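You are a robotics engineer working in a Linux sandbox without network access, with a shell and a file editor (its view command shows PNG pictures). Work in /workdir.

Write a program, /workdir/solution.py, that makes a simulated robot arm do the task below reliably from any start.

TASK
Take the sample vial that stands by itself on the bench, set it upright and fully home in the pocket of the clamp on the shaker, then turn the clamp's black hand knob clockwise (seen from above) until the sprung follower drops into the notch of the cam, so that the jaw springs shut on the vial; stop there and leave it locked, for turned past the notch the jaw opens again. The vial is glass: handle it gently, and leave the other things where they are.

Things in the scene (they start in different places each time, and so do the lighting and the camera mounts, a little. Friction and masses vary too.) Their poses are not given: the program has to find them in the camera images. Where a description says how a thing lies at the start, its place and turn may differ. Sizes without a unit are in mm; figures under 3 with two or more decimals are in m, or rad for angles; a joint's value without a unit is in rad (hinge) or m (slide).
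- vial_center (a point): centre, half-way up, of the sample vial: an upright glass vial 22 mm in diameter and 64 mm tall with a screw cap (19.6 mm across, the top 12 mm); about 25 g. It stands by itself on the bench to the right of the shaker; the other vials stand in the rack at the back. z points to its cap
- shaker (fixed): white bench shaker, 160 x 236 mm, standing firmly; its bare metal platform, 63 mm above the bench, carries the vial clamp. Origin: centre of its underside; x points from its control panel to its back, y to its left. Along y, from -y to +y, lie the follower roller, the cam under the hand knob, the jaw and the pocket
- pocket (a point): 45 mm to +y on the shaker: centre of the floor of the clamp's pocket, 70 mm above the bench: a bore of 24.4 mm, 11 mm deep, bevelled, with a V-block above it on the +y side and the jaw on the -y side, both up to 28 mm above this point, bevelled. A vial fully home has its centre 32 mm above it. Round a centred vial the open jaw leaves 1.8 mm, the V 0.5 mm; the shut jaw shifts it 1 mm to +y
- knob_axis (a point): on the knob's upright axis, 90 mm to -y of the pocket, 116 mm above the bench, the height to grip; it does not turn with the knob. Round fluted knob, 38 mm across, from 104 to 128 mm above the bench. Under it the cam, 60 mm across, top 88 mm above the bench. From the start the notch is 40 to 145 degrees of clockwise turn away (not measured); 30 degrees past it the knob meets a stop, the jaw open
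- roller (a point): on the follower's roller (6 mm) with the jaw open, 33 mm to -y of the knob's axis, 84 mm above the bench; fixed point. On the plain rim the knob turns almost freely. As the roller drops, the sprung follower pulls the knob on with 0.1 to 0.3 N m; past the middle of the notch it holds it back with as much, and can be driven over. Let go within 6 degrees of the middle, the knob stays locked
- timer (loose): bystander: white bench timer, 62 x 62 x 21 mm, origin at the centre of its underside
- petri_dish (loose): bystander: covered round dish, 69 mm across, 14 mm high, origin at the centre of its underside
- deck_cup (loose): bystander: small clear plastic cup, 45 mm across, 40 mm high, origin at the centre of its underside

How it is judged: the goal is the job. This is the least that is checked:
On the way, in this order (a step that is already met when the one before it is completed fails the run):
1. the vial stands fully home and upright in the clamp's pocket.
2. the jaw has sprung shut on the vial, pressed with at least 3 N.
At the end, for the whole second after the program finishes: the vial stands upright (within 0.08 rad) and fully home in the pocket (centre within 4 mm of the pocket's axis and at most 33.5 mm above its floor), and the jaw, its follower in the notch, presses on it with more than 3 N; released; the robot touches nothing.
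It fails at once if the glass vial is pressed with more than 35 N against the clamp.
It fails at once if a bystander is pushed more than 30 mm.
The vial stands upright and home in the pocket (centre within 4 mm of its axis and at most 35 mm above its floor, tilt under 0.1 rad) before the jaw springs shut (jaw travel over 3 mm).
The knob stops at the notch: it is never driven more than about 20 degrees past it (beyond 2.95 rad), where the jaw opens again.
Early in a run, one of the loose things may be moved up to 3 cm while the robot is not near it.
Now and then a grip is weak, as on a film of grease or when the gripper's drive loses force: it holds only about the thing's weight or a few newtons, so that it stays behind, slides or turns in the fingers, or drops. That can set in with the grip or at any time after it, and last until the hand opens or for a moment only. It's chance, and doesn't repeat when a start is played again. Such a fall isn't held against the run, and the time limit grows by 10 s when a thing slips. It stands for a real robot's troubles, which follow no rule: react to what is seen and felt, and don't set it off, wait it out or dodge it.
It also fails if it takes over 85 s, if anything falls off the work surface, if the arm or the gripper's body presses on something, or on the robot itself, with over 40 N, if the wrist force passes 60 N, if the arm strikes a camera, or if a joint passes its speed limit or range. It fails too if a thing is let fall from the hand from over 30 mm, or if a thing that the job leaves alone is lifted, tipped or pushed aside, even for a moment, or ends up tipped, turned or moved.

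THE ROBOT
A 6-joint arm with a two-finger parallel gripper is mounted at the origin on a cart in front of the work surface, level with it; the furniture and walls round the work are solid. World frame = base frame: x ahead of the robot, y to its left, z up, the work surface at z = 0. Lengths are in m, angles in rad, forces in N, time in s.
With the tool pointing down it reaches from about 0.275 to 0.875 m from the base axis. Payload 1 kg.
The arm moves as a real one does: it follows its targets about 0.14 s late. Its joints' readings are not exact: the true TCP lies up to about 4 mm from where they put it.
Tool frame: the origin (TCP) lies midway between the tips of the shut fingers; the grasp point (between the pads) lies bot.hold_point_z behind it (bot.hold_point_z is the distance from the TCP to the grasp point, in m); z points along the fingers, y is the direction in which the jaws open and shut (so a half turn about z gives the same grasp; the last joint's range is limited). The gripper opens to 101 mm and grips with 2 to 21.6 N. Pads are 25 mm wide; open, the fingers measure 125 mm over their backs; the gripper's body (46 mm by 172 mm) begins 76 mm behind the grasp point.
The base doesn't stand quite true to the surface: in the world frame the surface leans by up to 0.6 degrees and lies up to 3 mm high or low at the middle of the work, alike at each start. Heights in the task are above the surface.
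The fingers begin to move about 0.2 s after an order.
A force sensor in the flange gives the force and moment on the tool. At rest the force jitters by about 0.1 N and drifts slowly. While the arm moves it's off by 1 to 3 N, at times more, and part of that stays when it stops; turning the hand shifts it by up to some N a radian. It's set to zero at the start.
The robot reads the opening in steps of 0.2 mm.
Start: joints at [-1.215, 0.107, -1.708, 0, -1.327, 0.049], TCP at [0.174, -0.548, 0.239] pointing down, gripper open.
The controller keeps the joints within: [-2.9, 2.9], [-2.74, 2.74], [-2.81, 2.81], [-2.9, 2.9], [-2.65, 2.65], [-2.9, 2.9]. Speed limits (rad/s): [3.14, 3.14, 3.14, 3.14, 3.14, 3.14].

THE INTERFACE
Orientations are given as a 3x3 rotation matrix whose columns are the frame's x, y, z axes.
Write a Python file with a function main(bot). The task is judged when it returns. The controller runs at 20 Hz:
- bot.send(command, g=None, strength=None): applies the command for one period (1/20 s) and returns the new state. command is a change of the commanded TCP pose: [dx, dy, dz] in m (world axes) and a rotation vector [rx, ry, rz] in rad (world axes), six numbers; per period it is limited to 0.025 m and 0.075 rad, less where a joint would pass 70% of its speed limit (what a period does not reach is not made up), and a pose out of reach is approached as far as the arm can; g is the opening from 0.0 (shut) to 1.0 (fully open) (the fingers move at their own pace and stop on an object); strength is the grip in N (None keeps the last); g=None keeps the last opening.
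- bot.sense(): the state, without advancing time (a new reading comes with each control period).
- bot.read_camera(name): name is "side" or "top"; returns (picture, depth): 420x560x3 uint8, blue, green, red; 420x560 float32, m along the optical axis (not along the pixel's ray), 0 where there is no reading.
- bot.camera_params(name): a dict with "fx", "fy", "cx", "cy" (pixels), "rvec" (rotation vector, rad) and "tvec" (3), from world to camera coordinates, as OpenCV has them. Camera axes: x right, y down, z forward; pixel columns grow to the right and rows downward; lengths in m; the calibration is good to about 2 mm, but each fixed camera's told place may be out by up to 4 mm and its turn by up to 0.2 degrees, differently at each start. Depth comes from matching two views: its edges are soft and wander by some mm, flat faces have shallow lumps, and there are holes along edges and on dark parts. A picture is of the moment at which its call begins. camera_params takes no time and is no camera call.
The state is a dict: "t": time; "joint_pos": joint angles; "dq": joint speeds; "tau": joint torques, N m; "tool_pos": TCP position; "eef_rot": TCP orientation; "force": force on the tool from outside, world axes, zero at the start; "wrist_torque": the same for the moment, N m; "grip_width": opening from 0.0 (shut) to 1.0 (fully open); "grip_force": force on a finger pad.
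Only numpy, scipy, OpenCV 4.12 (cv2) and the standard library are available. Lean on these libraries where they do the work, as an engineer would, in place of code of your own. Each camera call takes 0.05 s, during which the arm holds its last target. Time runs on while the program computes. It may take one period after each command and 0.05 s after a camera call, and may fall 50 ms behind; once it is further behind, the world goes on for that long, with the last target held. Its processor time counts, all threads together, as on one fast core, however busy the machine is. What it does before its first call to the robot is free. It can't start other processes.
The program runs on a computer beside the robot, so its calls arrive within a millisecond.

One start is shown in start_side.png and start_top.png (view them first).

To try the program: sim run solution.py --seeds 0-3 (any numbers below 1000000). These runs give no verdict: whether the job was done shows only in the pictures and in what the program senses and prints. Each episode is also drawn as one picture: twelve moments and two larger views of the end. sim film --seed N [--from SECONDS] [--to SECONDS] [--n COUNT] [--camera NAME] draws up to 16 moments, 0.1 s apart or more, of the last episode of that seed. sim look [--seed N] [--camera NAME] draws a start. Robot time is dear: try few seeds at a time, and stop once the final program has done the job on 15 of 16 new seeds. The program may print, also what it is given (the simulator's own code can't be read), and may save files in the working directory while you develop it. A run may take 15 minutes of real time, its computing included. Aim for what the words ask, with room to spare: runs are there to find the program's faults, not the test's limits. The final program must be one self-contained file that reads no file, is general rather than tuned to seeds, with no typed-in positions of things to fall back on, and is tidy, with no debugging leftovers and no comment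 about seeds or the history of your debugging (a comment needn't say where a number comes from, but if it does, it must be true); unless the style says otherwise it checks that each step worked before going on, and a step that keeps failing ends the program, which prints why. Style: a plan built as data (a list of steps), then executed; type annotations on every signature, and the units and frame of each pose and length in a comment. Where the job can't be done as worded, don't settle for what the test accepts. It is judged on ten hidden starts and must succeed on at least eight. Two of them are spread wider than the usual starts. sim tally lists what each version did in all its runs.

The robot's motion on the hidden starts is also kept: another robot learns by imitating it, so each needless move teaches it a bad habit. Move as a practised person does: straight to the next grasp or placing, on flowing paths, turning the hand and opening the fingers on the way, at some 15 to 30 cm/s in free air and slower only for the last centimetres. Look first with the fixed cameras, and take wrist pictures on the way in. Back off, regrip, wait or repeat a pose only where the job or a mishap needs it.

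View /workdir/start_side.png

View /workdir/start_top.png

```bash
cd /workdir; ls -la; sim --help; sim run --help; sim look --help; nproc; python3 -c "import cv2,scipy,numpy;print(cv2.__version__,scipy.__version__,numpy.__version__)"; python3 -c "import matplotlib"
```

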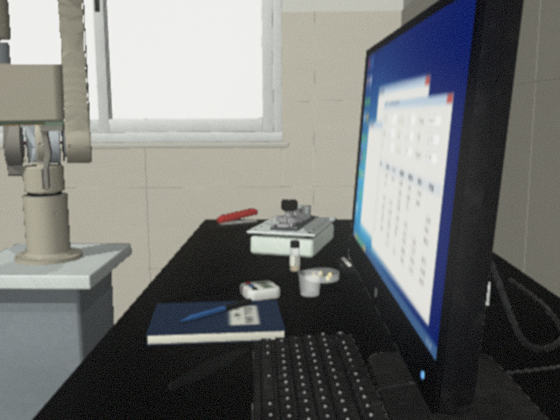

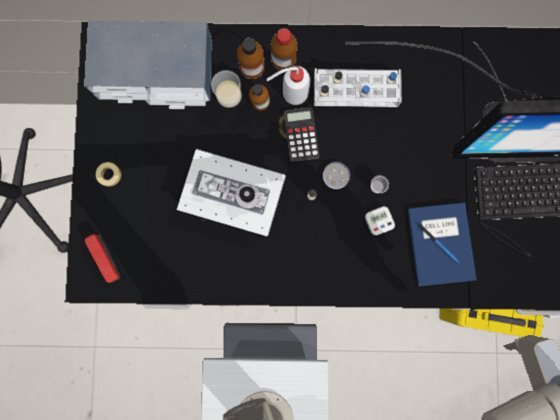

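```text
total 664
drwxr-xr-x  3 agent agent   4096 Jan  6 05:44 .
drwxr-xr-x 23 root  root    4096 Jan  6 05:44 ..
drwxr-xr-x  2 agent agent   4096 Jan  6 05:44 pics
-rw-r--r--  1 agent agent 396880 Jan  1  1970 start_side.png
-rw-r--r--  1 agent agent 268319 Jan  1  1970 start_top.png
usage: sim [-h] {run,look,film,tally} ...

positional arguments:
  {run,look,film,tally}

options:
  -h, --help            show this help message and exit
usage: sim run [-h] [--seeds SEEDS] [--film] program

positional arguments:
  program

options:
  -h, --help     show this help message and exit
  --seeds SEEDS
  --film
usage: sim look [-h] [--seed SEED] [--camera CAMERA]

options:
  -h, --help       show this help message and exit
  --seed SEED
  --camera CAMERA
4
4.12.0 1.16.1 2.3.5
Traceback (most recent call last):
  File "<string>", line 1, in <module>
    import matplotlib
ModuleNotFoundError: No module named 'matplotlib'
```

```bash
cd /workdir; mkdir -p data; cat > cap.py <<'E'
import numpy as np, pickle, time, os
def main(bot):
    d={'s':bot.sense(),'hp':bot.hold_point_z}
    for n in('top','side'):
        d[n]=[bot.read_camera(n) for _ in range(6)]
        d[n+'_p']=bot.camera_params(n)
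    k=len(os.listdir('/workdir/data'))
    pickle.dump(d,open(f'/workdir/data/c{k}.pkl','wb'))
    print(k,d['s'],d['hp'],d['top_p'],d['side_p'],[a for a in dir(bot) if a[0]!='_'])
E
sim run cap.py --seeds 0-0; ls data pics; sim look --seed 1; sim film --help; sim tally
```

```text
seed 0: ran (1.9 s)
  peaks (forces smoothed over 0.04 s; joint_speed as a share of its limit): {'wrist_N': 0.36, 'joint_speed': 0.0}
  printed:
    0 {'t': 0.0, 'joint_pos': array([-1.21504956,  0.1161607 , -1.70748578,  0.00255002, -1.3271841 ,
            0.04898843]), 'dq': array([ 0.00137755,  0.00120787, -0.00495136,  0.00153787, -0.00500674,
           -0.00017207]), 'tau': array([-1.22863893e-01, -1.62942405e+01,  1.43590690e+01, -6.06936130e-01,
           -3.39665232e-02,  5.76180499e-03]), 'tool_pos': array([ 0.17423875, -0.54767866,  0.23308855]), 'eef_rot': array([[ 3.01368372e-01, -9.53507367e-01, -8.97385140e-04],
           [-9.53461962e-01, -3.01362981e-01,  9.52057182e-03],
           [-9.34837404e-03, -2.01357663e-03, -9.99954276e-01]]), 'force': array([0., 0., 0.]), 'wrist_torque': array([-7.90844104e-05, -1.11274292e-03,  6.73109765e-04]), 'grip_force': 0.0, 'grip_width': 1.000317649394481} 0.0115 {'fx': 541.8638298201387, 'fy': 541.8638298201387, 'cx': 278.7409510951123, 'cy': 204.25352226768007, 'rvec': array([ 2.1678421 , -2.15910842,  0.11977747]), 'tvec': array([-0.01851601,  0.53453545,  1.34668241])} {'fx': 601.1667089850728, 'fy': 601.1667089850728, 'cx': 272.46469382970906, 'cy': 211.7105704294204, 'rvec': array([ 1.74151639,  0.02449878, -0.04716678]), 'tvec': array([-0.50687907,  0.09343885,  1.38883341])} ['Unreachable', 'camera_params', 'hold_point_z', 'read_camera', 'send', 'sense']
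1 run
data:
c0.pkl

pics:
picture: /workdir/pics/look_1.png
usage: sim film [-h] [--seed SEED] [--from START] [--to STOP] [--n N]
                [--camera CAMERA]

options:
  -h, --help       show this help message and exit
  --seed SEED
  --from START
  --to STOP
  --n N
  --camera CAMERA
version 1, cap.py: 1 runs, on seeds 0; peak wrist force 0 N, highest fall 0 mm, largest shift of a thing to be left alone 0 mm
The program as it stands hasn't run.
```

```bash
cd /workdir; sim run cap.py --seeds 1-7 | grep -E "^seed"; ls data pics
cat > v.py <<'E'
import pickle,numpy as np,cv2
rows=[]
for k in range(8):
    d=pickle.load(open(f'data/c{k}.pkl','rb'))
    for n in('top','side'):
        p=d[n+'_p'];R=cv2.Rodrigues(p['rvec'])[0];print(k,n,(-R.T@p['tvec']).round(3),R[2].round(3),round(p['fx'],1),round(p['cx'],1),round(p['cy'],1))
    rows.append(d['top'][0][0])
cv2.imwrite('pics/a.png',np.vstack([np.hstack(rows[0:3]),np.hstack(rows[3:6]),np.hstack(rows[6:8]+[rows[0]])]))
E
python3 v.py
```

View /workdir/pics/a.png

View /workdir/pics/look_1.png

```text
seed 1: ran (1.9 s)
seed 2: ran (1.9 s)
seed 3: ran (1.9 s)
seed 4: ran (1.95 s, 0.05 s of it while the program computed)
seed 5: ran (1.9 s)
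seed 6: ran (1.9 s)
seed 7: ran (1.9 s)
data:
c0.pkl
c1.pkl
c2.pkl
c3.pkl
c4.pkl
c5.pkl
c6.pkl
c7.pkl

pics:
look_1.png
0 top [ 0.381 -0.018  1.398] [ 0.111  0.001 -0.994] 541.9 278.7 204.3
0 side [ 0.571 -1.329  0.319] [-0.046  0.984 -0.17 ] 601.2 272.5 211.7
1 top [ 0.383 -0.037  1.417] [ 0.094  0.006 -0.996] 541.9 278.7 204.3
1 side [ 0.57  -1.334  0.333] [-0.034  0.981 -0.191] 601.2 272.5 211.7
2 top [ 0.384 -0.029  1.395] [ 0.087 -0.005 -0.996] 541.9 278.7 204.3
2 side [ 0.588 -1.324  0.342] [-0.059  0.978 -0.202] 601.2 272.5 211.7
3 top [ 0.368 -0.036  1.421] [ 0.107  0.005 -0.994] 541.9 278.7 204.3
3 side [ 0.593 -1.331  0.337] [-0.051  0.984 -0.172] 601.2 272.5 211.7
4 top [ 0.385 -0.031  1.392] [ 0.113 -0.006 -0.994] 541.9 278.7 204.3
4 side [ 0.577 -1.322  0.342] [-0.04   0.983 -0.182] 601.2 272.5 211.7
5 top [ 0.359 -0.031  1.422] [ 0.119 -0.001 -0.993] 541.9 278.7 204.3
5 side [ 0.6   -1.334  0.327] [-0.068  0.982 -0.176] 601.2 272.5 211.7
6 top [ 0.368 -0.05   1.421] [ 0.104  0.008 -0.995] 541.9 278.7 204.3
6 side [ 0.574 -1.336  0.342] [-0.043  0.981 -0.19 ] 601.2 272.5 211.7
7 top [ 0.385 -0.02   1.391] [ 0.092 -0.025 -0.995] 541.9 278.7 204.3
7 side [ 0.573 -1.35   0.312] [-0.047  0.986 -0.162] 601.2 272.5 211.7
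```

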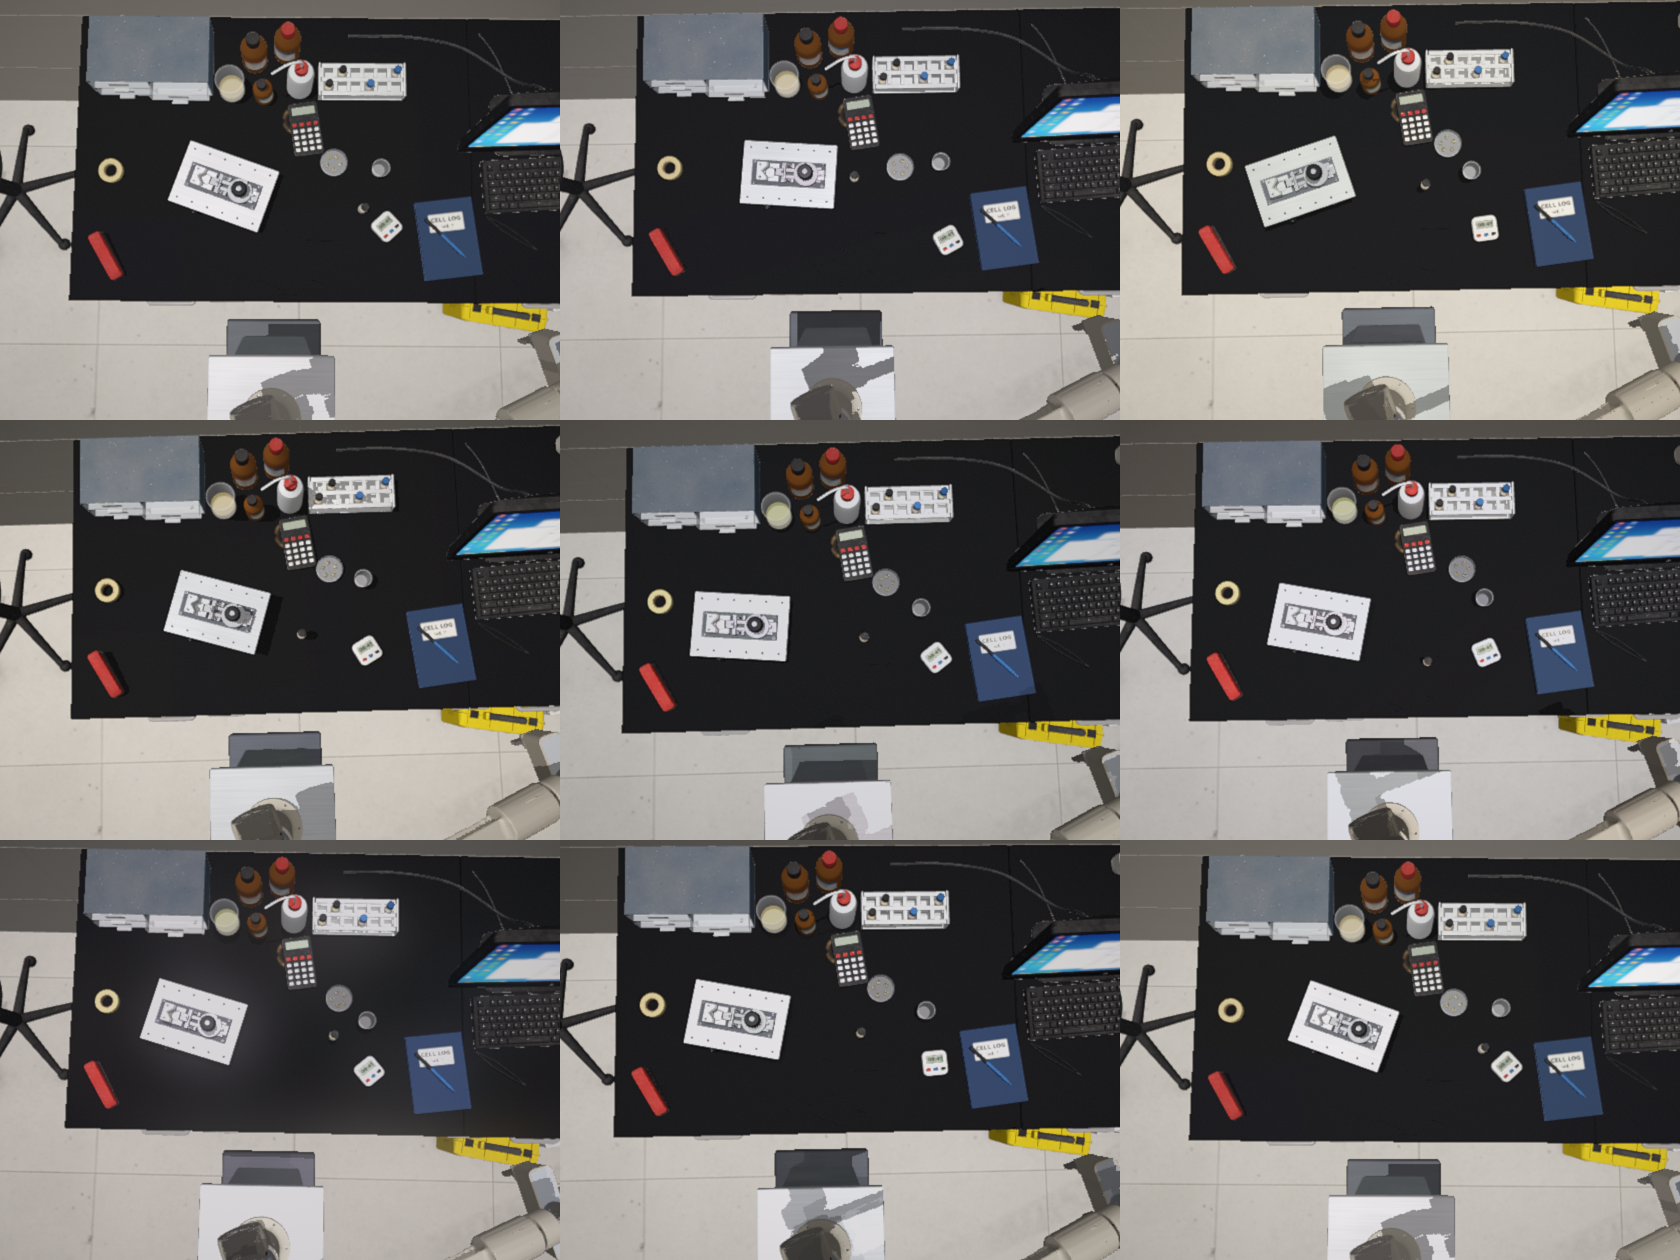

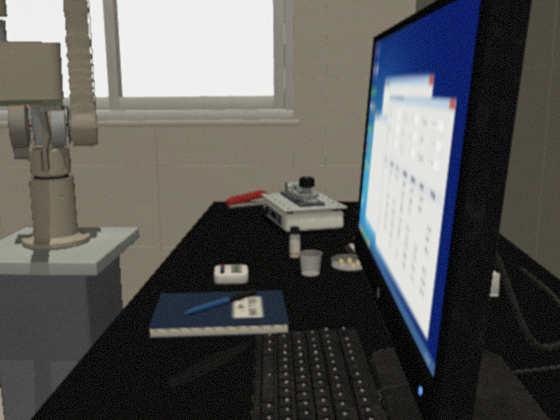

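```bash
cd /workdir; cat > v.py <<'E'
import pickle,numpy as np,cv2
def world(dep,p):
    R=cv2.Rodrigues(p['rvec'])[0]
    v,u=np.mgrid[:420,:560]
    P=np.stack([(u-p['cx'])/p['fx']*dep,(v-p['cy'])/p['fy']*dep,dep],-1)
    return (P-p['tvec'])@R
for k in (0,1):
    d=pickle.load(open(f'data/c{k}.pkl','rb'))
    out=[]
    for n,(x0,y0,w,h) in(('top',(160,125,250,125)),('side',(220,165,250,125))):
        im=np.mean([a[0] for a in d[n]],0).astype(np.uint8)
        D=np.array([a[1] for a in d[n]]);dep=D[0]
        print(n,'img noise',np.std([a[0] for a in d[n]],0).mean(),'depth noise',np.median(D.std(0)[(D>0).all(0)]))
        W=world(dep,d[n+'_p']);z=W[...,2]
        c=cv2.applyColorMap(np.clip((z+.01)/.15*255,0,255).astype(np.uint8),cv2.COLORMAP_TURBO);c[dep==0]=0
        f=lambda a:cv2.resize(a[y0:y0+h,x0:x0+w],None,fx=4,fy=4,interpolation=cv2.INTER_NEAREST)
        out.append(np.hstack([f(im),f(c)]))
    cv2.imwrite(f'pics/a{k}.png',np.vstack(out))
E
python3 v.py
```

View /workdir/pics/a0.png

View /workdir/pics/a1.png

```text
top img noise 0.5168531269481542 depth noise 0.00431455
side img noise 3.3531931828095662 depth noise 0.004022245
top img noise 0.5156579698588222 depth noise 0.0043209093
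side img noise 3.433694103892882 depth noise 0.0040775114
```

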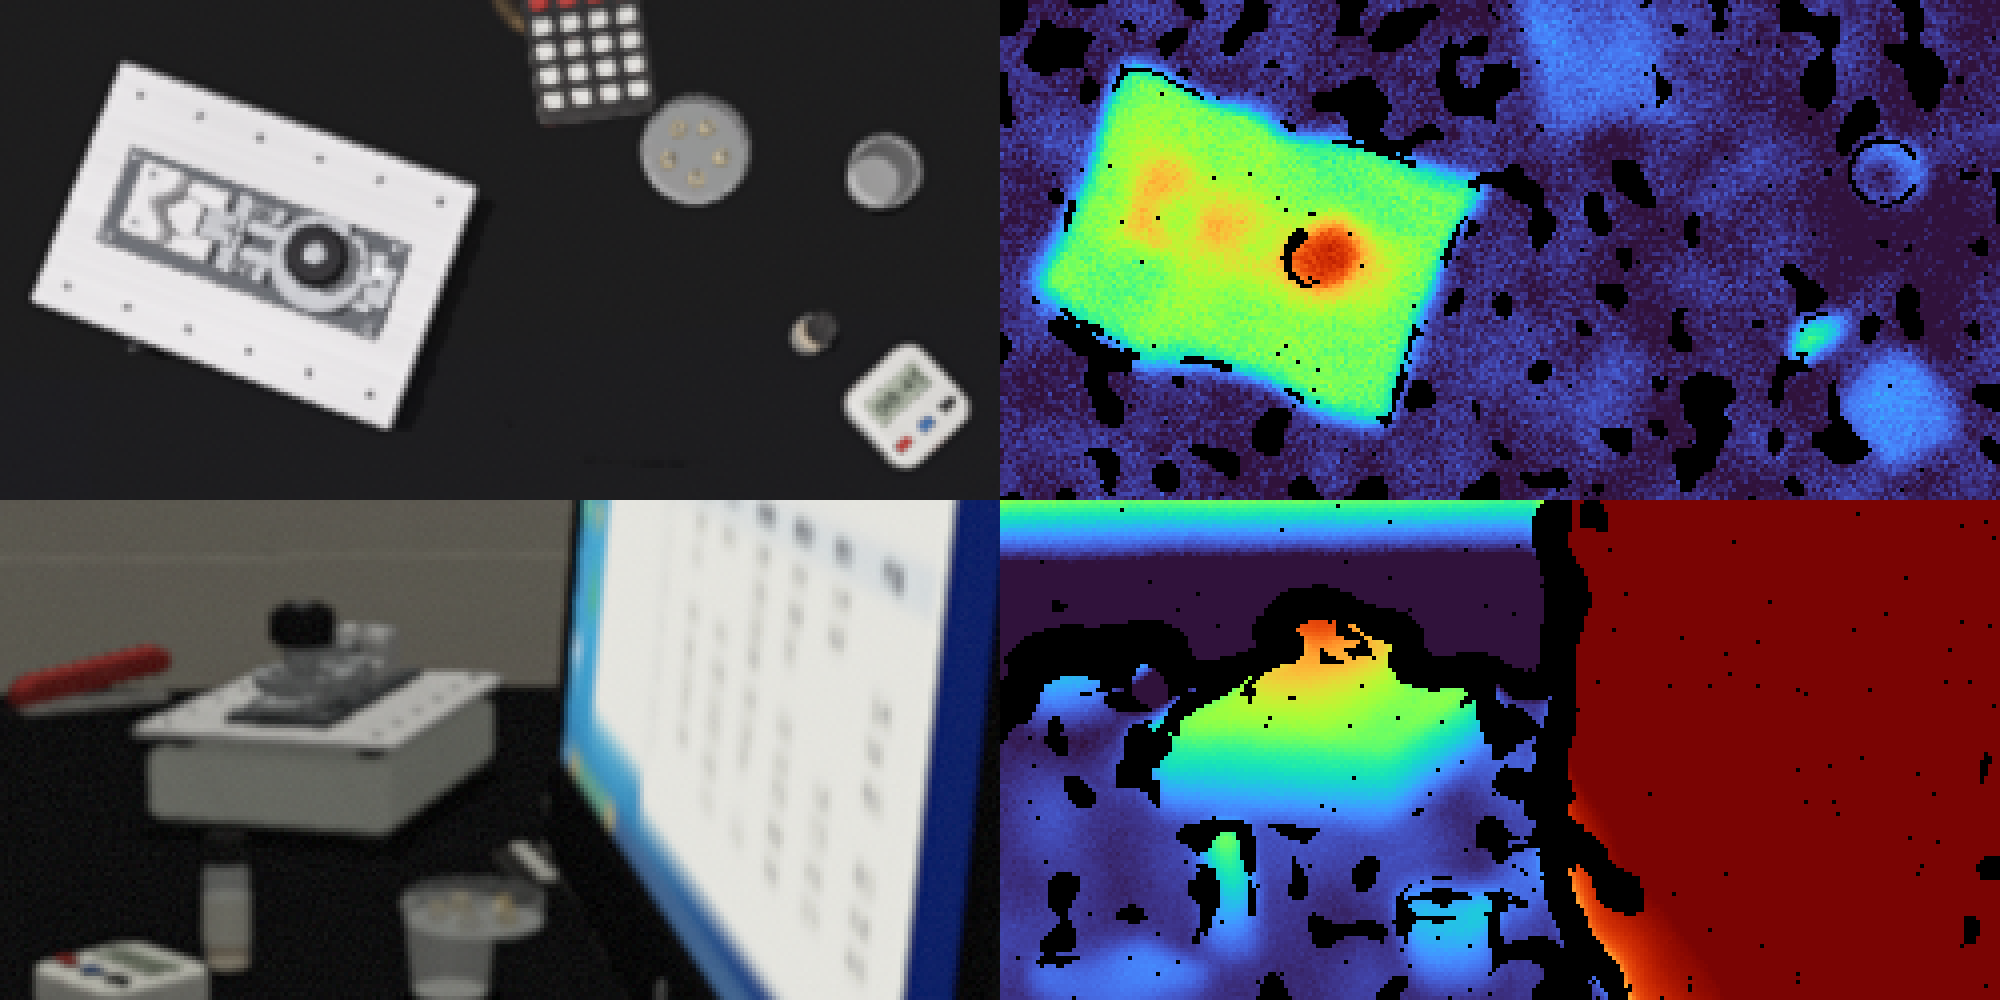

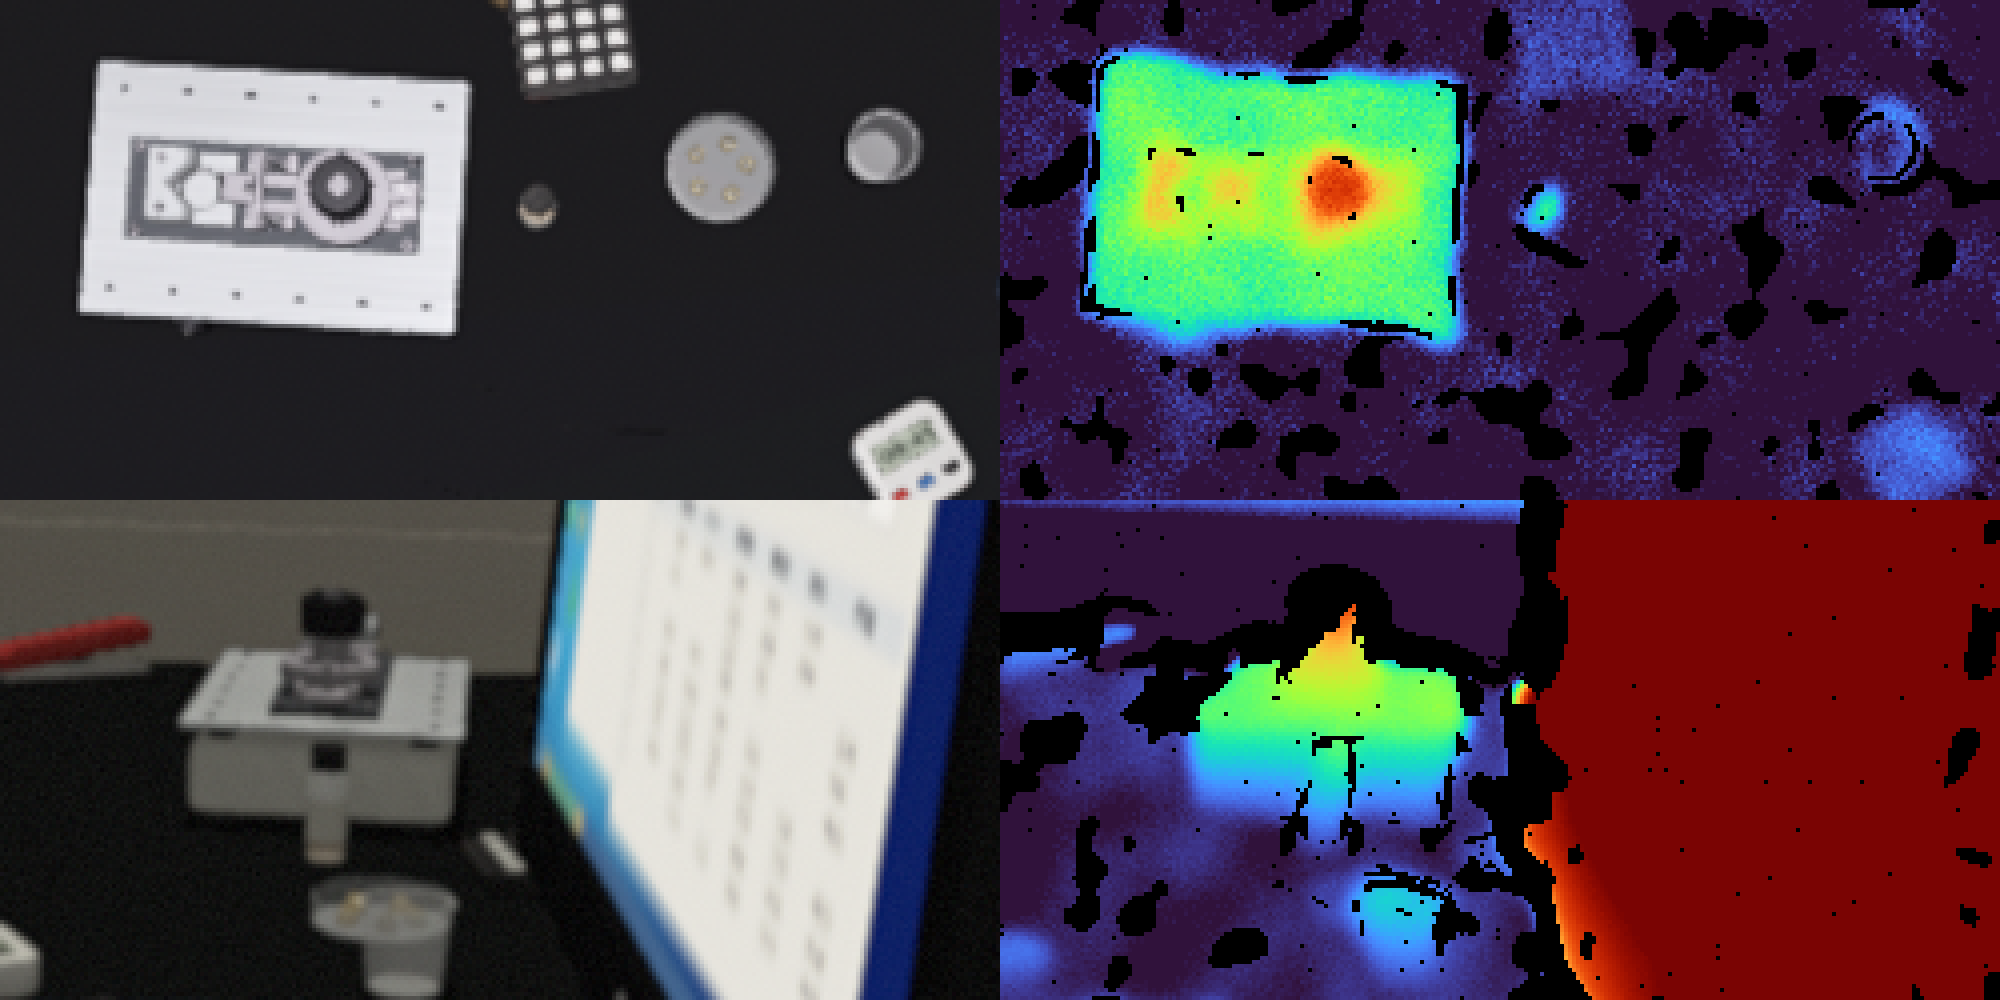

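```bash
cd /workdir; cat > lib.py <<'E'
import pickle,numpy as np,cv2
def cam(p):
    R=cv2.Rodrigues(p['rvec'])[0];return R,-R.T@p['tvec']
def world(dep,p):
    R,C=cam(p)
    v,u=np.mgrid[:420,:560]
    P=np.stack([(u-p['cx'])/p['fx']*dep,(v-p['cy'])/p['fy']*dep,dep],-1)
    return P@R+C
def proj(P,p):
    R,C=cam(p);Q=(P-C)@R.T
    return np.stack([Q[...,0]/Q[...,2]*p['fx']+p['cx'],Q[...,1]/Q[...,2]*p['fy']+p['cy']],-1)
def back(uv,z,p):
    R,C=cam(p);uv=np.asarray(uv,float)
    d=np.stack([(uv[...,0]-p['cx'])/p['fx'],(uv[...,1]-p['cy'])/p['fy'],np.ones(uv.shape[:-1])],-1)@R
    return C+d*((z-C[2])/d[...,2])[...,None]
def ortho(im,p,c,yaw,z,hx,hy,res):
    a=np.arange(hx,-hx-1e-9,-res);b=np.arange(hy,-hy-1e-9,-res)
    A,B=np.meshgrid(a,b,indexing='ij')
    P=np.stack([c[0]+A*np.cos(yaw)-B*np.sin(yaw),c[1]+A*np.sin(yaw)+B*np.cos(yaw),A*0+z],-1)
    uv=proj(P,p).astype(np.float32)
    return cv2.remap(im,uv[...,0],uv[...,1],cv2.INTER_CUBIC)
E
cat > v.py <<'E'
from lib import *
out=[];vs=[]
for k in range(8):
    d=pickle.load(open(f'data/c{k}.pkl','rb'));p=d['top_p'];im,dep=d['top'][0]
    g=im.mean(2);W=world(dep,p)
    n,l,st,ce=cv2.connectedComponentsWithStats((g>120).astype(np.uint8))
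    i=[i for i in range(1,n) if 3000<st[i,4]<8000 and 100<ce[i,1]<260 and 150<ce[i,0]<300][0]
    pts=np.argwhere(l==i)[:,::-1];P=back(pts,.063,p)
    c,s,a=cv2.minAreaRect((P[:,:2]*1000).astype(np.float32))
    if s[0]>s[1]:a-=90;s=s[::-1]
    a=(a+90)%180-90
    zz=W[l==i][:,2]
    print(k,np.round(c,1),np.round(s,1),round(a,1),np.median(zz[dep[l==i]>0]))
    out.append(ortho(im,p,np.array(c)/1000,np.radians(a),.088,.045,.11,.00025))
cv2.imwrite('pics/a.png',np.vstack([np.hstack(out[i:i+2]) for i in(0,2,4,6)]))
E
python3 v.py
```

View /workdir/pics/a.png

```text
0 [577.5 122. ] [161.9 237.7] -19.5 0.058441727607809524
1 [590.8  98.3] [161.5 236.9] -4.2 0.05243245119731821
2 [563.1 207.7] [161.4 236.8] 17.9 0.06553327801668207
3 [551.7 126.4] [161.7 237.7] -16.4 0.05730459819938216
4 [541.6 204.7] [160.7 236.3] -4.9 0.05914632155153332
5 [533.6 170.2] [160.9 236.7] -11.1 0.05454452964660095
6 [565.1 178.9] [161.8 237.3] -15.6 0.06187557177360803
7 [574.8 197.5] [161.5 237.5] -11.0 0.06454865430930745
```

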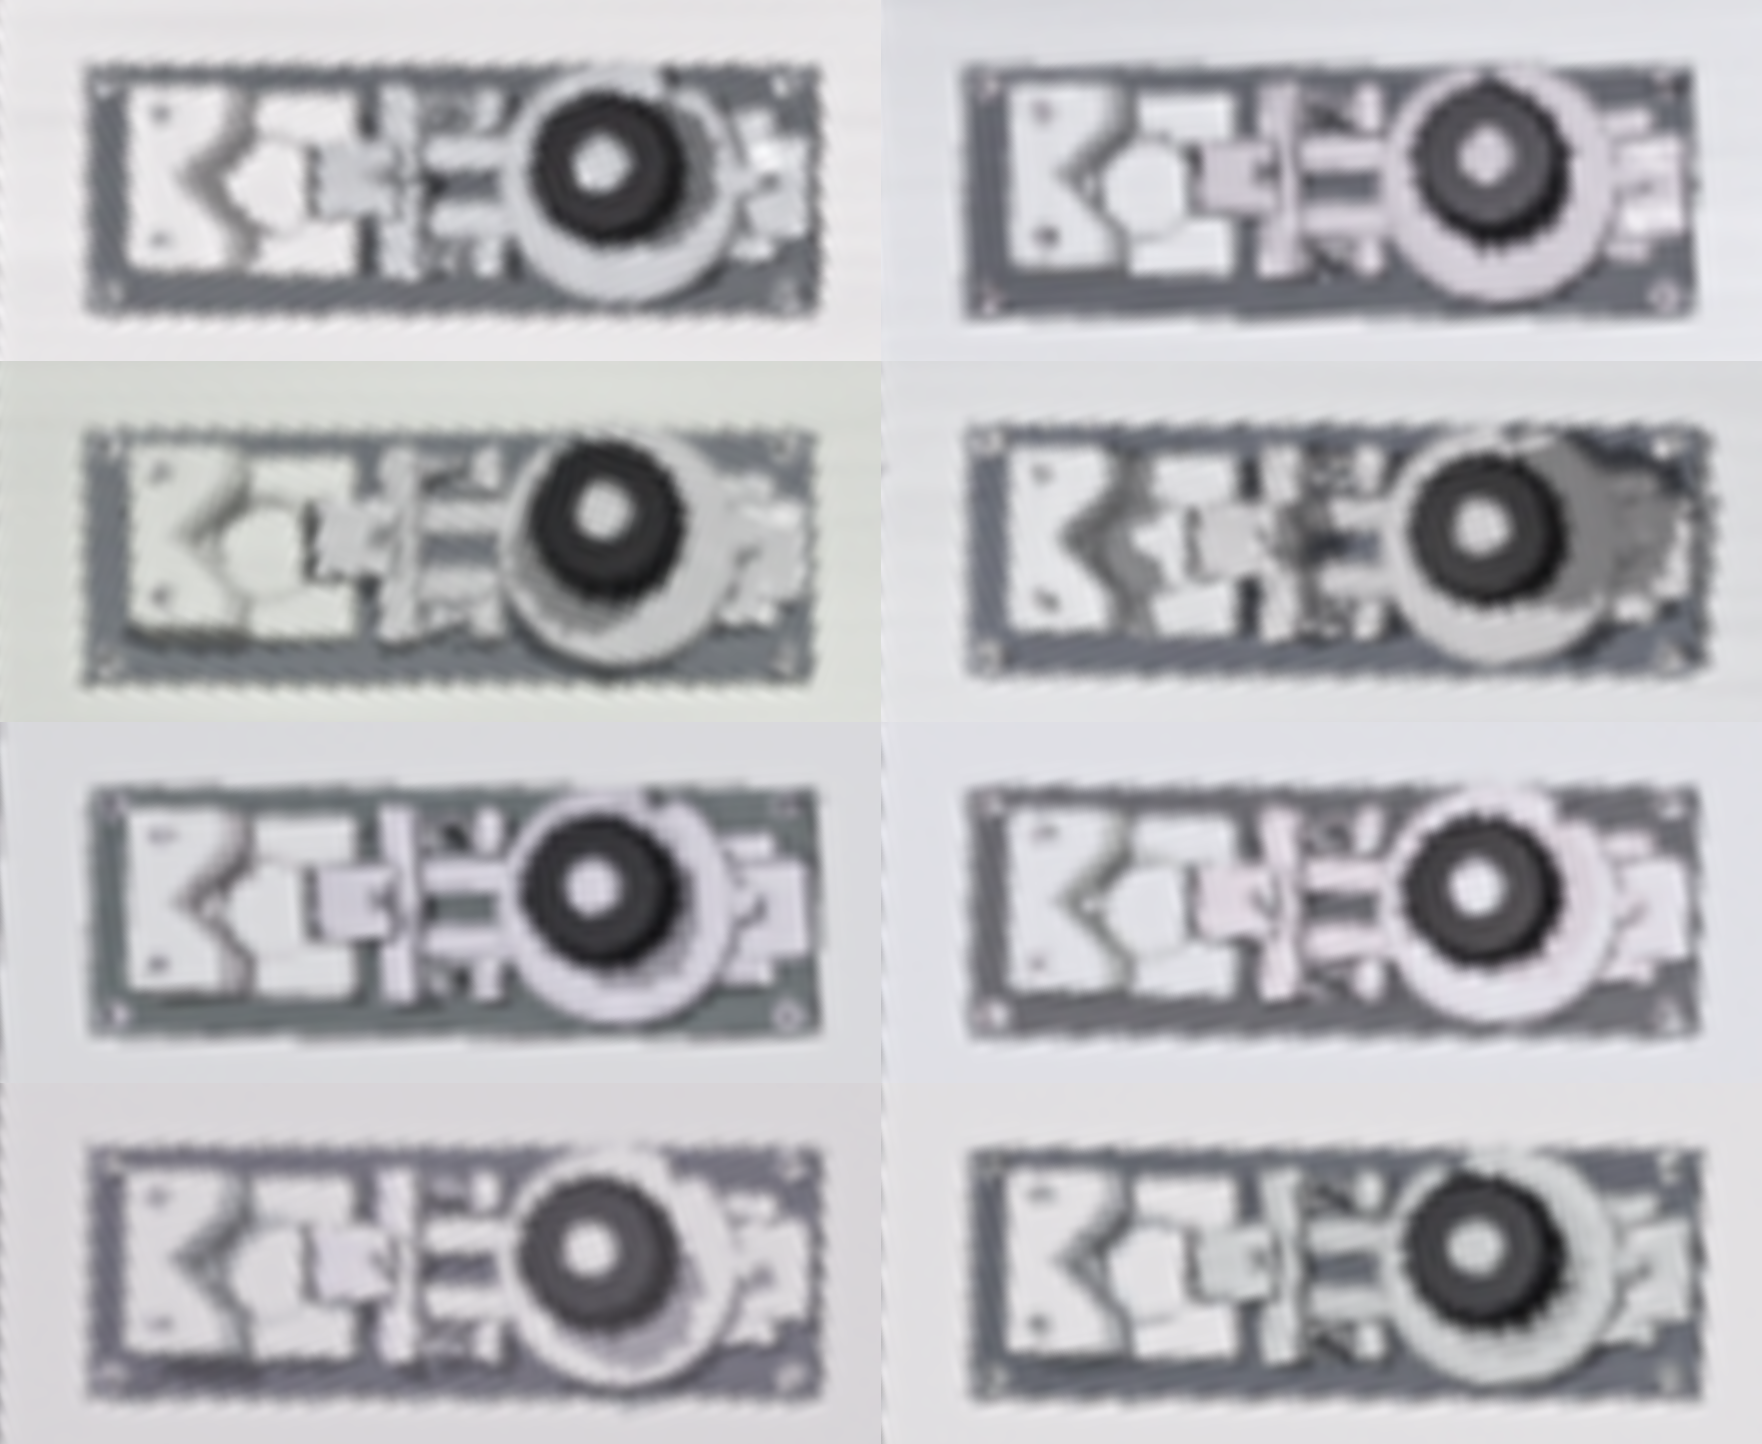

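```bash
cd /workdir; cat > v.py <<'E'
from lib import *
from scipy import ndimage as ni
o1=[];o2=[];o3=[]
for k in range(8):
    d=pickle.load(open(f'data/c{k}.pkl','rb'));p=d['top_p'];im,dep=d['top'][0]
    W=world(dep,p);ok=(dep>0)
    z=ni.gaussian_filter(W[...,2]*ok,1)/np.maximum(ni.gaussian_filter(ok*1.,1),1e-3)
    B=back(np.stack(np.mgrid[:420,:560][::-1],-1),.05,p)
    m=(B[...,0]>.4)&(B[...,0]<.62)&(B[...,1]>-.27)&(B[...,1]<-.04)
    v,u=np.unravel_index(np.argmax(z*m),z.shape);print(k,B[v,u].round(3),z[v,u].round(3),np.median(z[m]).round(4), [round(np.nanmax(np.where(a[1]>0,world(a[1],p)[...,2],np.nan)[v-3:v+4,u-3:u+4]),3) for a in d['top']])
    f=lambda a,s:cv2.resize(a,None,fx=s,fy=s,interpolation=cv2.INTER_NEAREST)
    o1.append(f(np.clip(im[v-12:v+12,u-12:u+12]*1.8,0,255).astype(np.uint8),10))
    c=cv2.applyColorMap(np.clip((W[...,2]+.01)/.08*255,0,255).astype(np.uint8),cv2.COLORMAP_TURBO);c[dep==0]=0
    o3.append(f(c[v-12:v+12,u-12:u+12],10))
    u,v=proj(B[v,u]*[1,1,.6],d['side_p']).astype(int)
    o2.append(f(np.clip(d['side'][0][0][v-24:v+24,u-12:u+12]*1.5,0,255).astype(np.uint8),10))
cv2.imwrite('pics/a.png',np.vstack([np.hstack(o1),np.hstack(o3),np.hstack(o2)]))
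E
python3 v.py
```

View /workdir/pics/a.png

```text
0 [ 0.521 -0.225  0.05 ] 0.045 -0.0059 [np.float64(0.051), np.float64(0.051), np.float64(0.05), np.float64(0.049), np.float64(0.049), np.float64(0.048)]
1 [ 0.582 -0.073  0.05 ] 0.043 -0.0112 [np.float64(0.048), np.float64(0.045), np.float64(0.048), np.float64(0.047), np.float64(0.047), np.float64(0.048)]
2 [ 0.555 -0.098  0.05 ] 0.051 -0.0002 [np.float64(0.059), np.float64(0.057), np.float64(0.057), np.float64(0.055), np.float64(0.052), np.float64(0.06)]
3 [ 0.489 -0.085  0.05 ] 0.047 -0.0068 [np.float64(0.054), np.float64(0.051), np.float64(0.051), np.float64(0.05), np.float64(0.05), np.float64(0.051)]
4 [ 0.507 -0.101  0.05 ] 0.047 -0.0042 [np.float64(0.052), np.float64(0.05), np.float64(0.053), np.float64(0.052), np.float64(0.049), np.float64(0.051)]
5 [ 0.426 -0.099  0.05 ] 0.044 -0.0092 [np.float64(0.048), np.float64(0.053), np.float64(0.05), np.float64(0.046), np.float64(0.048), np.float64(0.047)]
6 [ 0.538 -0.173  0.05 ] 0.046 -0.001 [np.float64(0.051), np.float64(0.049), np.float64(0.047), np.float64(0.048), np.float64(0.047), np.float64(0.049)]
7 [ 0.541 -0.109  0.05 ] 0.052 0.0009 [np.float64(0.061), np.float64(0.058), np.float64(0.056), np.float64(0.059), np.float64(0.056), np.float64(0.059)]
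```

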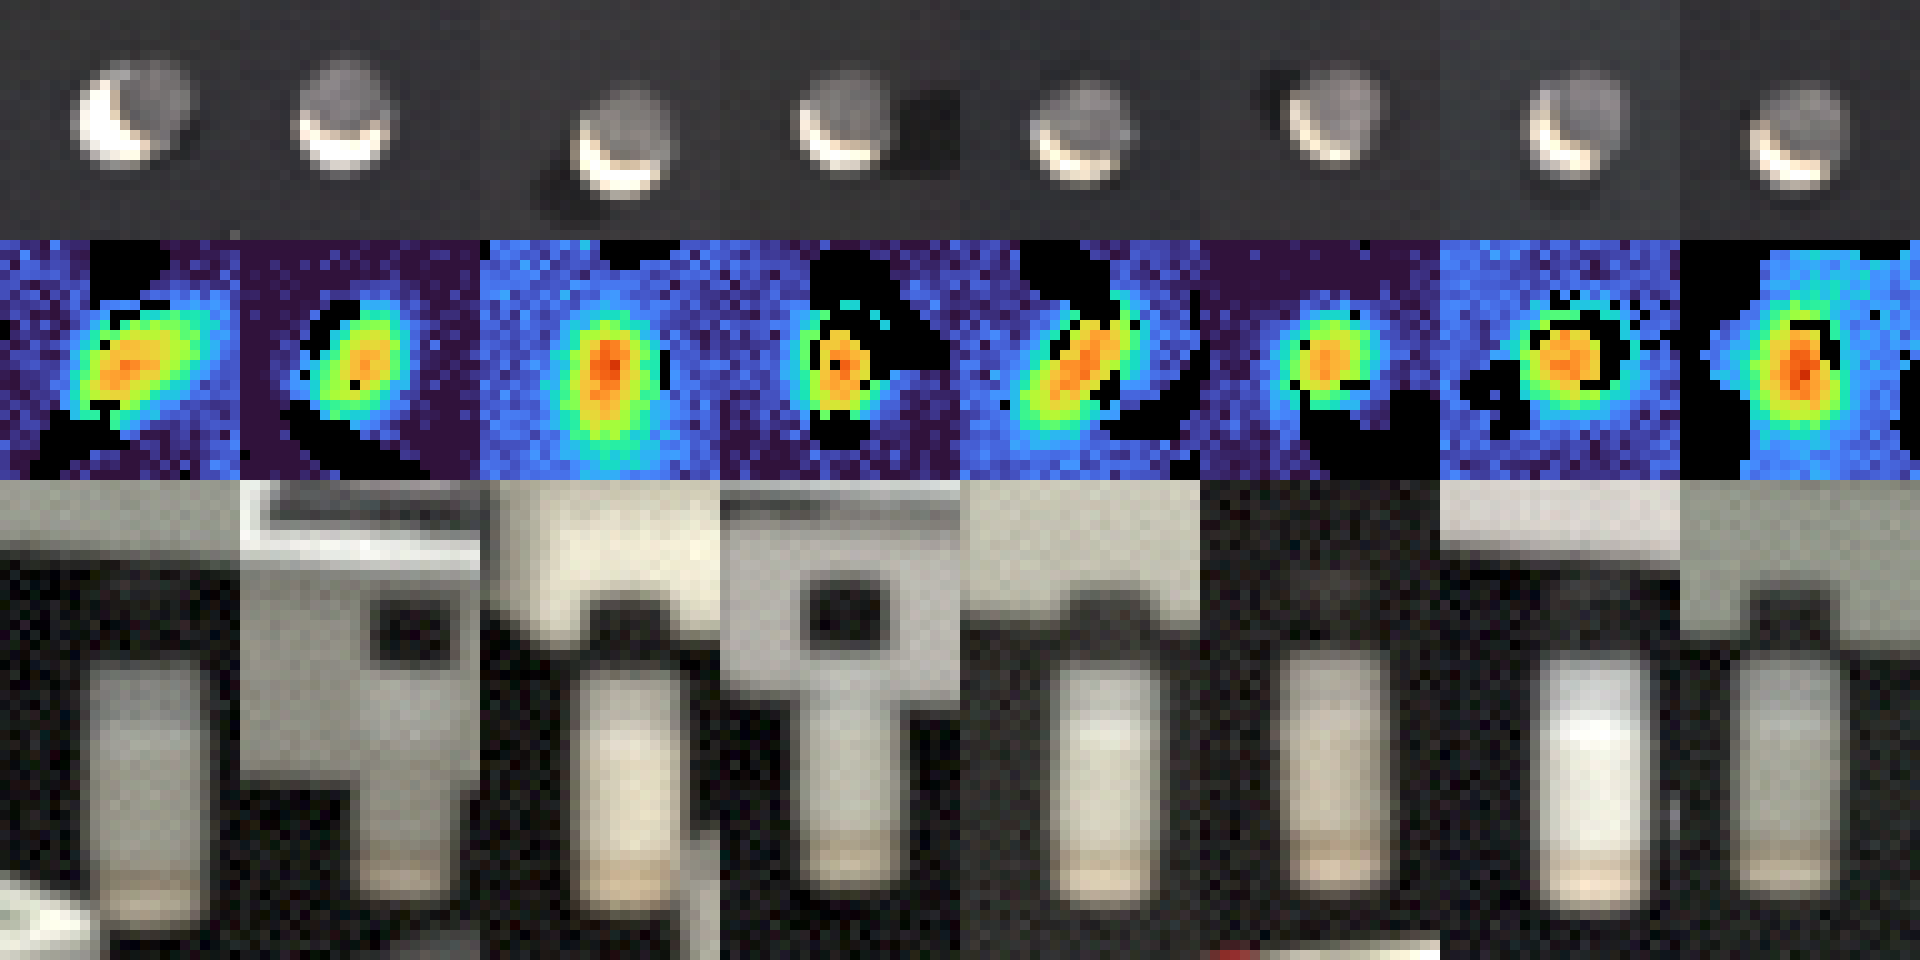

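```bash
cd /workdir; cat >> lib.py <<'E'
from scipy import ndimage as ni, optimize as op, special as sp
UV=np.stack(np.mgrid[:420,:560][::-1],-1).astype(float)
def fit_shaker(im,p):
    g=im.mean(2)
    n,l,st,ce=cv2.connectedComponentsWithStats((g>120).astype(np.uint8))
    i=[i for i in range(1,n) if 3000<st[i,4]<8000 and 100<ce[i,1]<260 and 150<ce[i,0]<300][0]
    P=back(np.argwhere(l==i)[:,::-1],.063,p)
    c,s,a=cv2.minAreaRect((P[:,:2]*1000).astype(np.float32))
    if s[0]>s[1]:a-=90
    a=(a+90)%180-90
    x0=np.array([c[0]/1e3,c[1]/1e3,np.radians(a),.08,.118,.001])
    B=back(UV,.063,p)[...,:2]
    def sd(x,B):
        q=(B-x[:2])@np.array([[np.cos(x[2]),-np.sin(x[2])],[np.sin(x[2]),np.cos(x[2])]])
        return np.maximum(abs(q[...,0])-x[3],abs(q[...,1])-x[4])
    m=abs(sd(x0,B))<.006;Bm=B[m];y=g[m]
    def res(x):
        w=sp.ndtr(-sd(x,Bm)/x[5]);A=np.stack([w,1-w],1)
        return A@np.linalg.lstsq(A,y,rcond=None)[0]-y
    r=op.least_squares(res,x0,x_scale=[.001,.001,.01,.001,.001,.001],loss='soft_l1',f_scale=10)
    return r.x,np.std(r.fun)
def find_vial(im,dep,p):
    W=world(dep,p);ok=(dep>0)
    z=ni.gaussian_filter(W[...,2]*ok,1)/np.maximum(ni.gaussian_filter(ok*1.,1),1e-3)
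    B=back(UV,.05,p)
    m=(B[...,0]>.4)&(B[...,0]<.62)&(B[...,1]>-.27)&(B[...,1]<-.04)
    v,u=np.unravel_index(np.argmax(z*m),z.shape)
    return fit_vial(im,p,B[v,u,:2])
def fit_vial(im,p,xy):
    m=np.linalg.norm(back(UV,.032,p)[...,:2]-xy,axis=-1)<.026
    uv=UV[m];y=im[m].astype(float)
    def seg(x,z0,z1):
        a=back(uv,z0,p)[:,:2]-x;b=back(uv,z1,p)[:,:2]-x;e=b-a
        t=np.clip(-(a*e).sum(1)/(e*e).sum(1),0,1);return np.linalg.norm(a+t[:,None]*e,axis=1)
    def res(x):
        cap=sp.ndtr((.0098-seg(x,.052,.064))/.0015);body=sp.ndtr((.011-seg(x,0,.05))/.0015)*(1-cap)
        low=sp.ndtr((.011-seg(x,0,.03))/.0015)*(1-cap)
        A=np.stack([cap,body,low,cap*0+1],1)
        return (A@np.linalg.lstsq(A,y,rcond=None)[0]-y).ravel()
    w=np.clip(y.mean(1)-np.median(y.mean(1))-5,0,20);x0=(back(uv,.032,p)[:,:2]*w[:,None]).sum(0)/w.sum()
    r=op.least_squares(res,x0,x_scale=.001)
    return r.x,x0,np.std(r.fun)/y.std()
E
cat > v.py <<'E'
from lib import *
np.set_printoptions(suppress=True,precision=4,linewidth=160)
for k in range(8):
    d=pickle.load(open(f'data/c{k}.pkl','rb'));p=d['top_p'];im,dep=d['top'][0]
    print(k,d['s']['joint_pos'],d['s']['tool_pos'])
    print('  ',fit_shaker(im,p),find_vial(im,dep,p))
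E
python3 v.py
```

```text
0 [-1.215   0.1162 -1.7075  0.0026 -1.3272  0.049 ] [ 0.1742 -0.5477  0.2331]
   (array([ 0.5774,  0.1222, -0.3411,  0.0807,  0.1187,  0.0017]), np.float64(7.02799782909683)) (array([ 0.5275, -0.2309]), array([ 0.5259, -0.2287]), np.float64(0.1628046259230123))
1 [-1.215   0.1162 -1.7075  0.0025 -1.3272  0.049 ] [ 0.1742 -0.5477  0.2331]
   (array([ 0.5908,  0.0985, -0.0732,  0.0806,  0.1185,  0.0017]), np.float64(9.730297056517491)) (array([ 0.5883, -0.0679]), array([ 0.586 , -0.0676]), np.float64(0.16843277723941094))
2 [-1.215   0.1162 -1.7075  0.0025 -1.3272  0.049 ] [ 0.1742 -0.5477  0.2331]
   (array([0.5629, 0.2077, 0.3129, 0.0806, 0.1184, 0.0017]), np.float64(8.087255302215423)) (array([ 0.5542, -0.1045]), array([ 0.5521, -0.1037]), np.float64(0.1838909621795738))
3 [-1.215   0.1162 -1.7075  0.0025 -1.3272  0.049 ] [ 0.1742 -0.5477  0.2331]
   (array([ 0.5515,  0.1267, -0.2865,  0.0807,  0.1187,  0.0017]), np.float64(8.015424993883812)) (array([ 0.493, -0.086]), array([ 0.491 , -0.0849]), np.float64(0.2665318906017519))
4 [-1.215   0.1162 -1.7075  0.0026 -1.3272  0.049 ] [ 0.1742 -0.5477  0.2331]
   (array([ 0.5414,  0.205 , -0.0862,  0.0804,  0.1182,  0.0017]), np.float64(9.650995359560328)) (array([ 0.5079, -0.1019]), array([ 0.5063, -0.1011]), np.float64(0.21773242364915582))
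5 [-1.215   0.1162 -1.7075  0.0025 -1.3272  0.049 ] [ 0.1742 -0.5477  0.2331]
   (array([ 0.5334,  0.1703, -0.1929,  0.0804,  0.1183,  0.0017]), np.float64(8.594137994516256)) (array([ 0.4296, -0.1036]), array([ 0.4284, -0.1025]), np.float64(0.2710988189914918))
6 [-1.2151  0.1162 -1.7075  0.0025 -1.3272  0.049 ] [ 0.1742 -0.5477  0.2331]
   (array([ 0.565 ,  0.1792, -0.2731,  0.0805,  0.1184,  0.0016]), np.float64(6.4966264257013195)) (array([ 0.5422, -0.1788]), array([ 0.5404, -0.1775]), np.float64(0.24797856192952775))
7 [-1.215   0.1162 -1.7075  0.0025 -1.3272  0.049 ] [ 0.1742 -0.5477  0.2331]
   (array([ 0.5747,  0.1977, -0.1906,  0.0806,  0.1187,  0.0017]), np.float64(8.321282534279854)) (array([ 0.5418, -0.109 ]), array([ 0.5401, -0.1082]), np.float64(0.2266394725111569))
```

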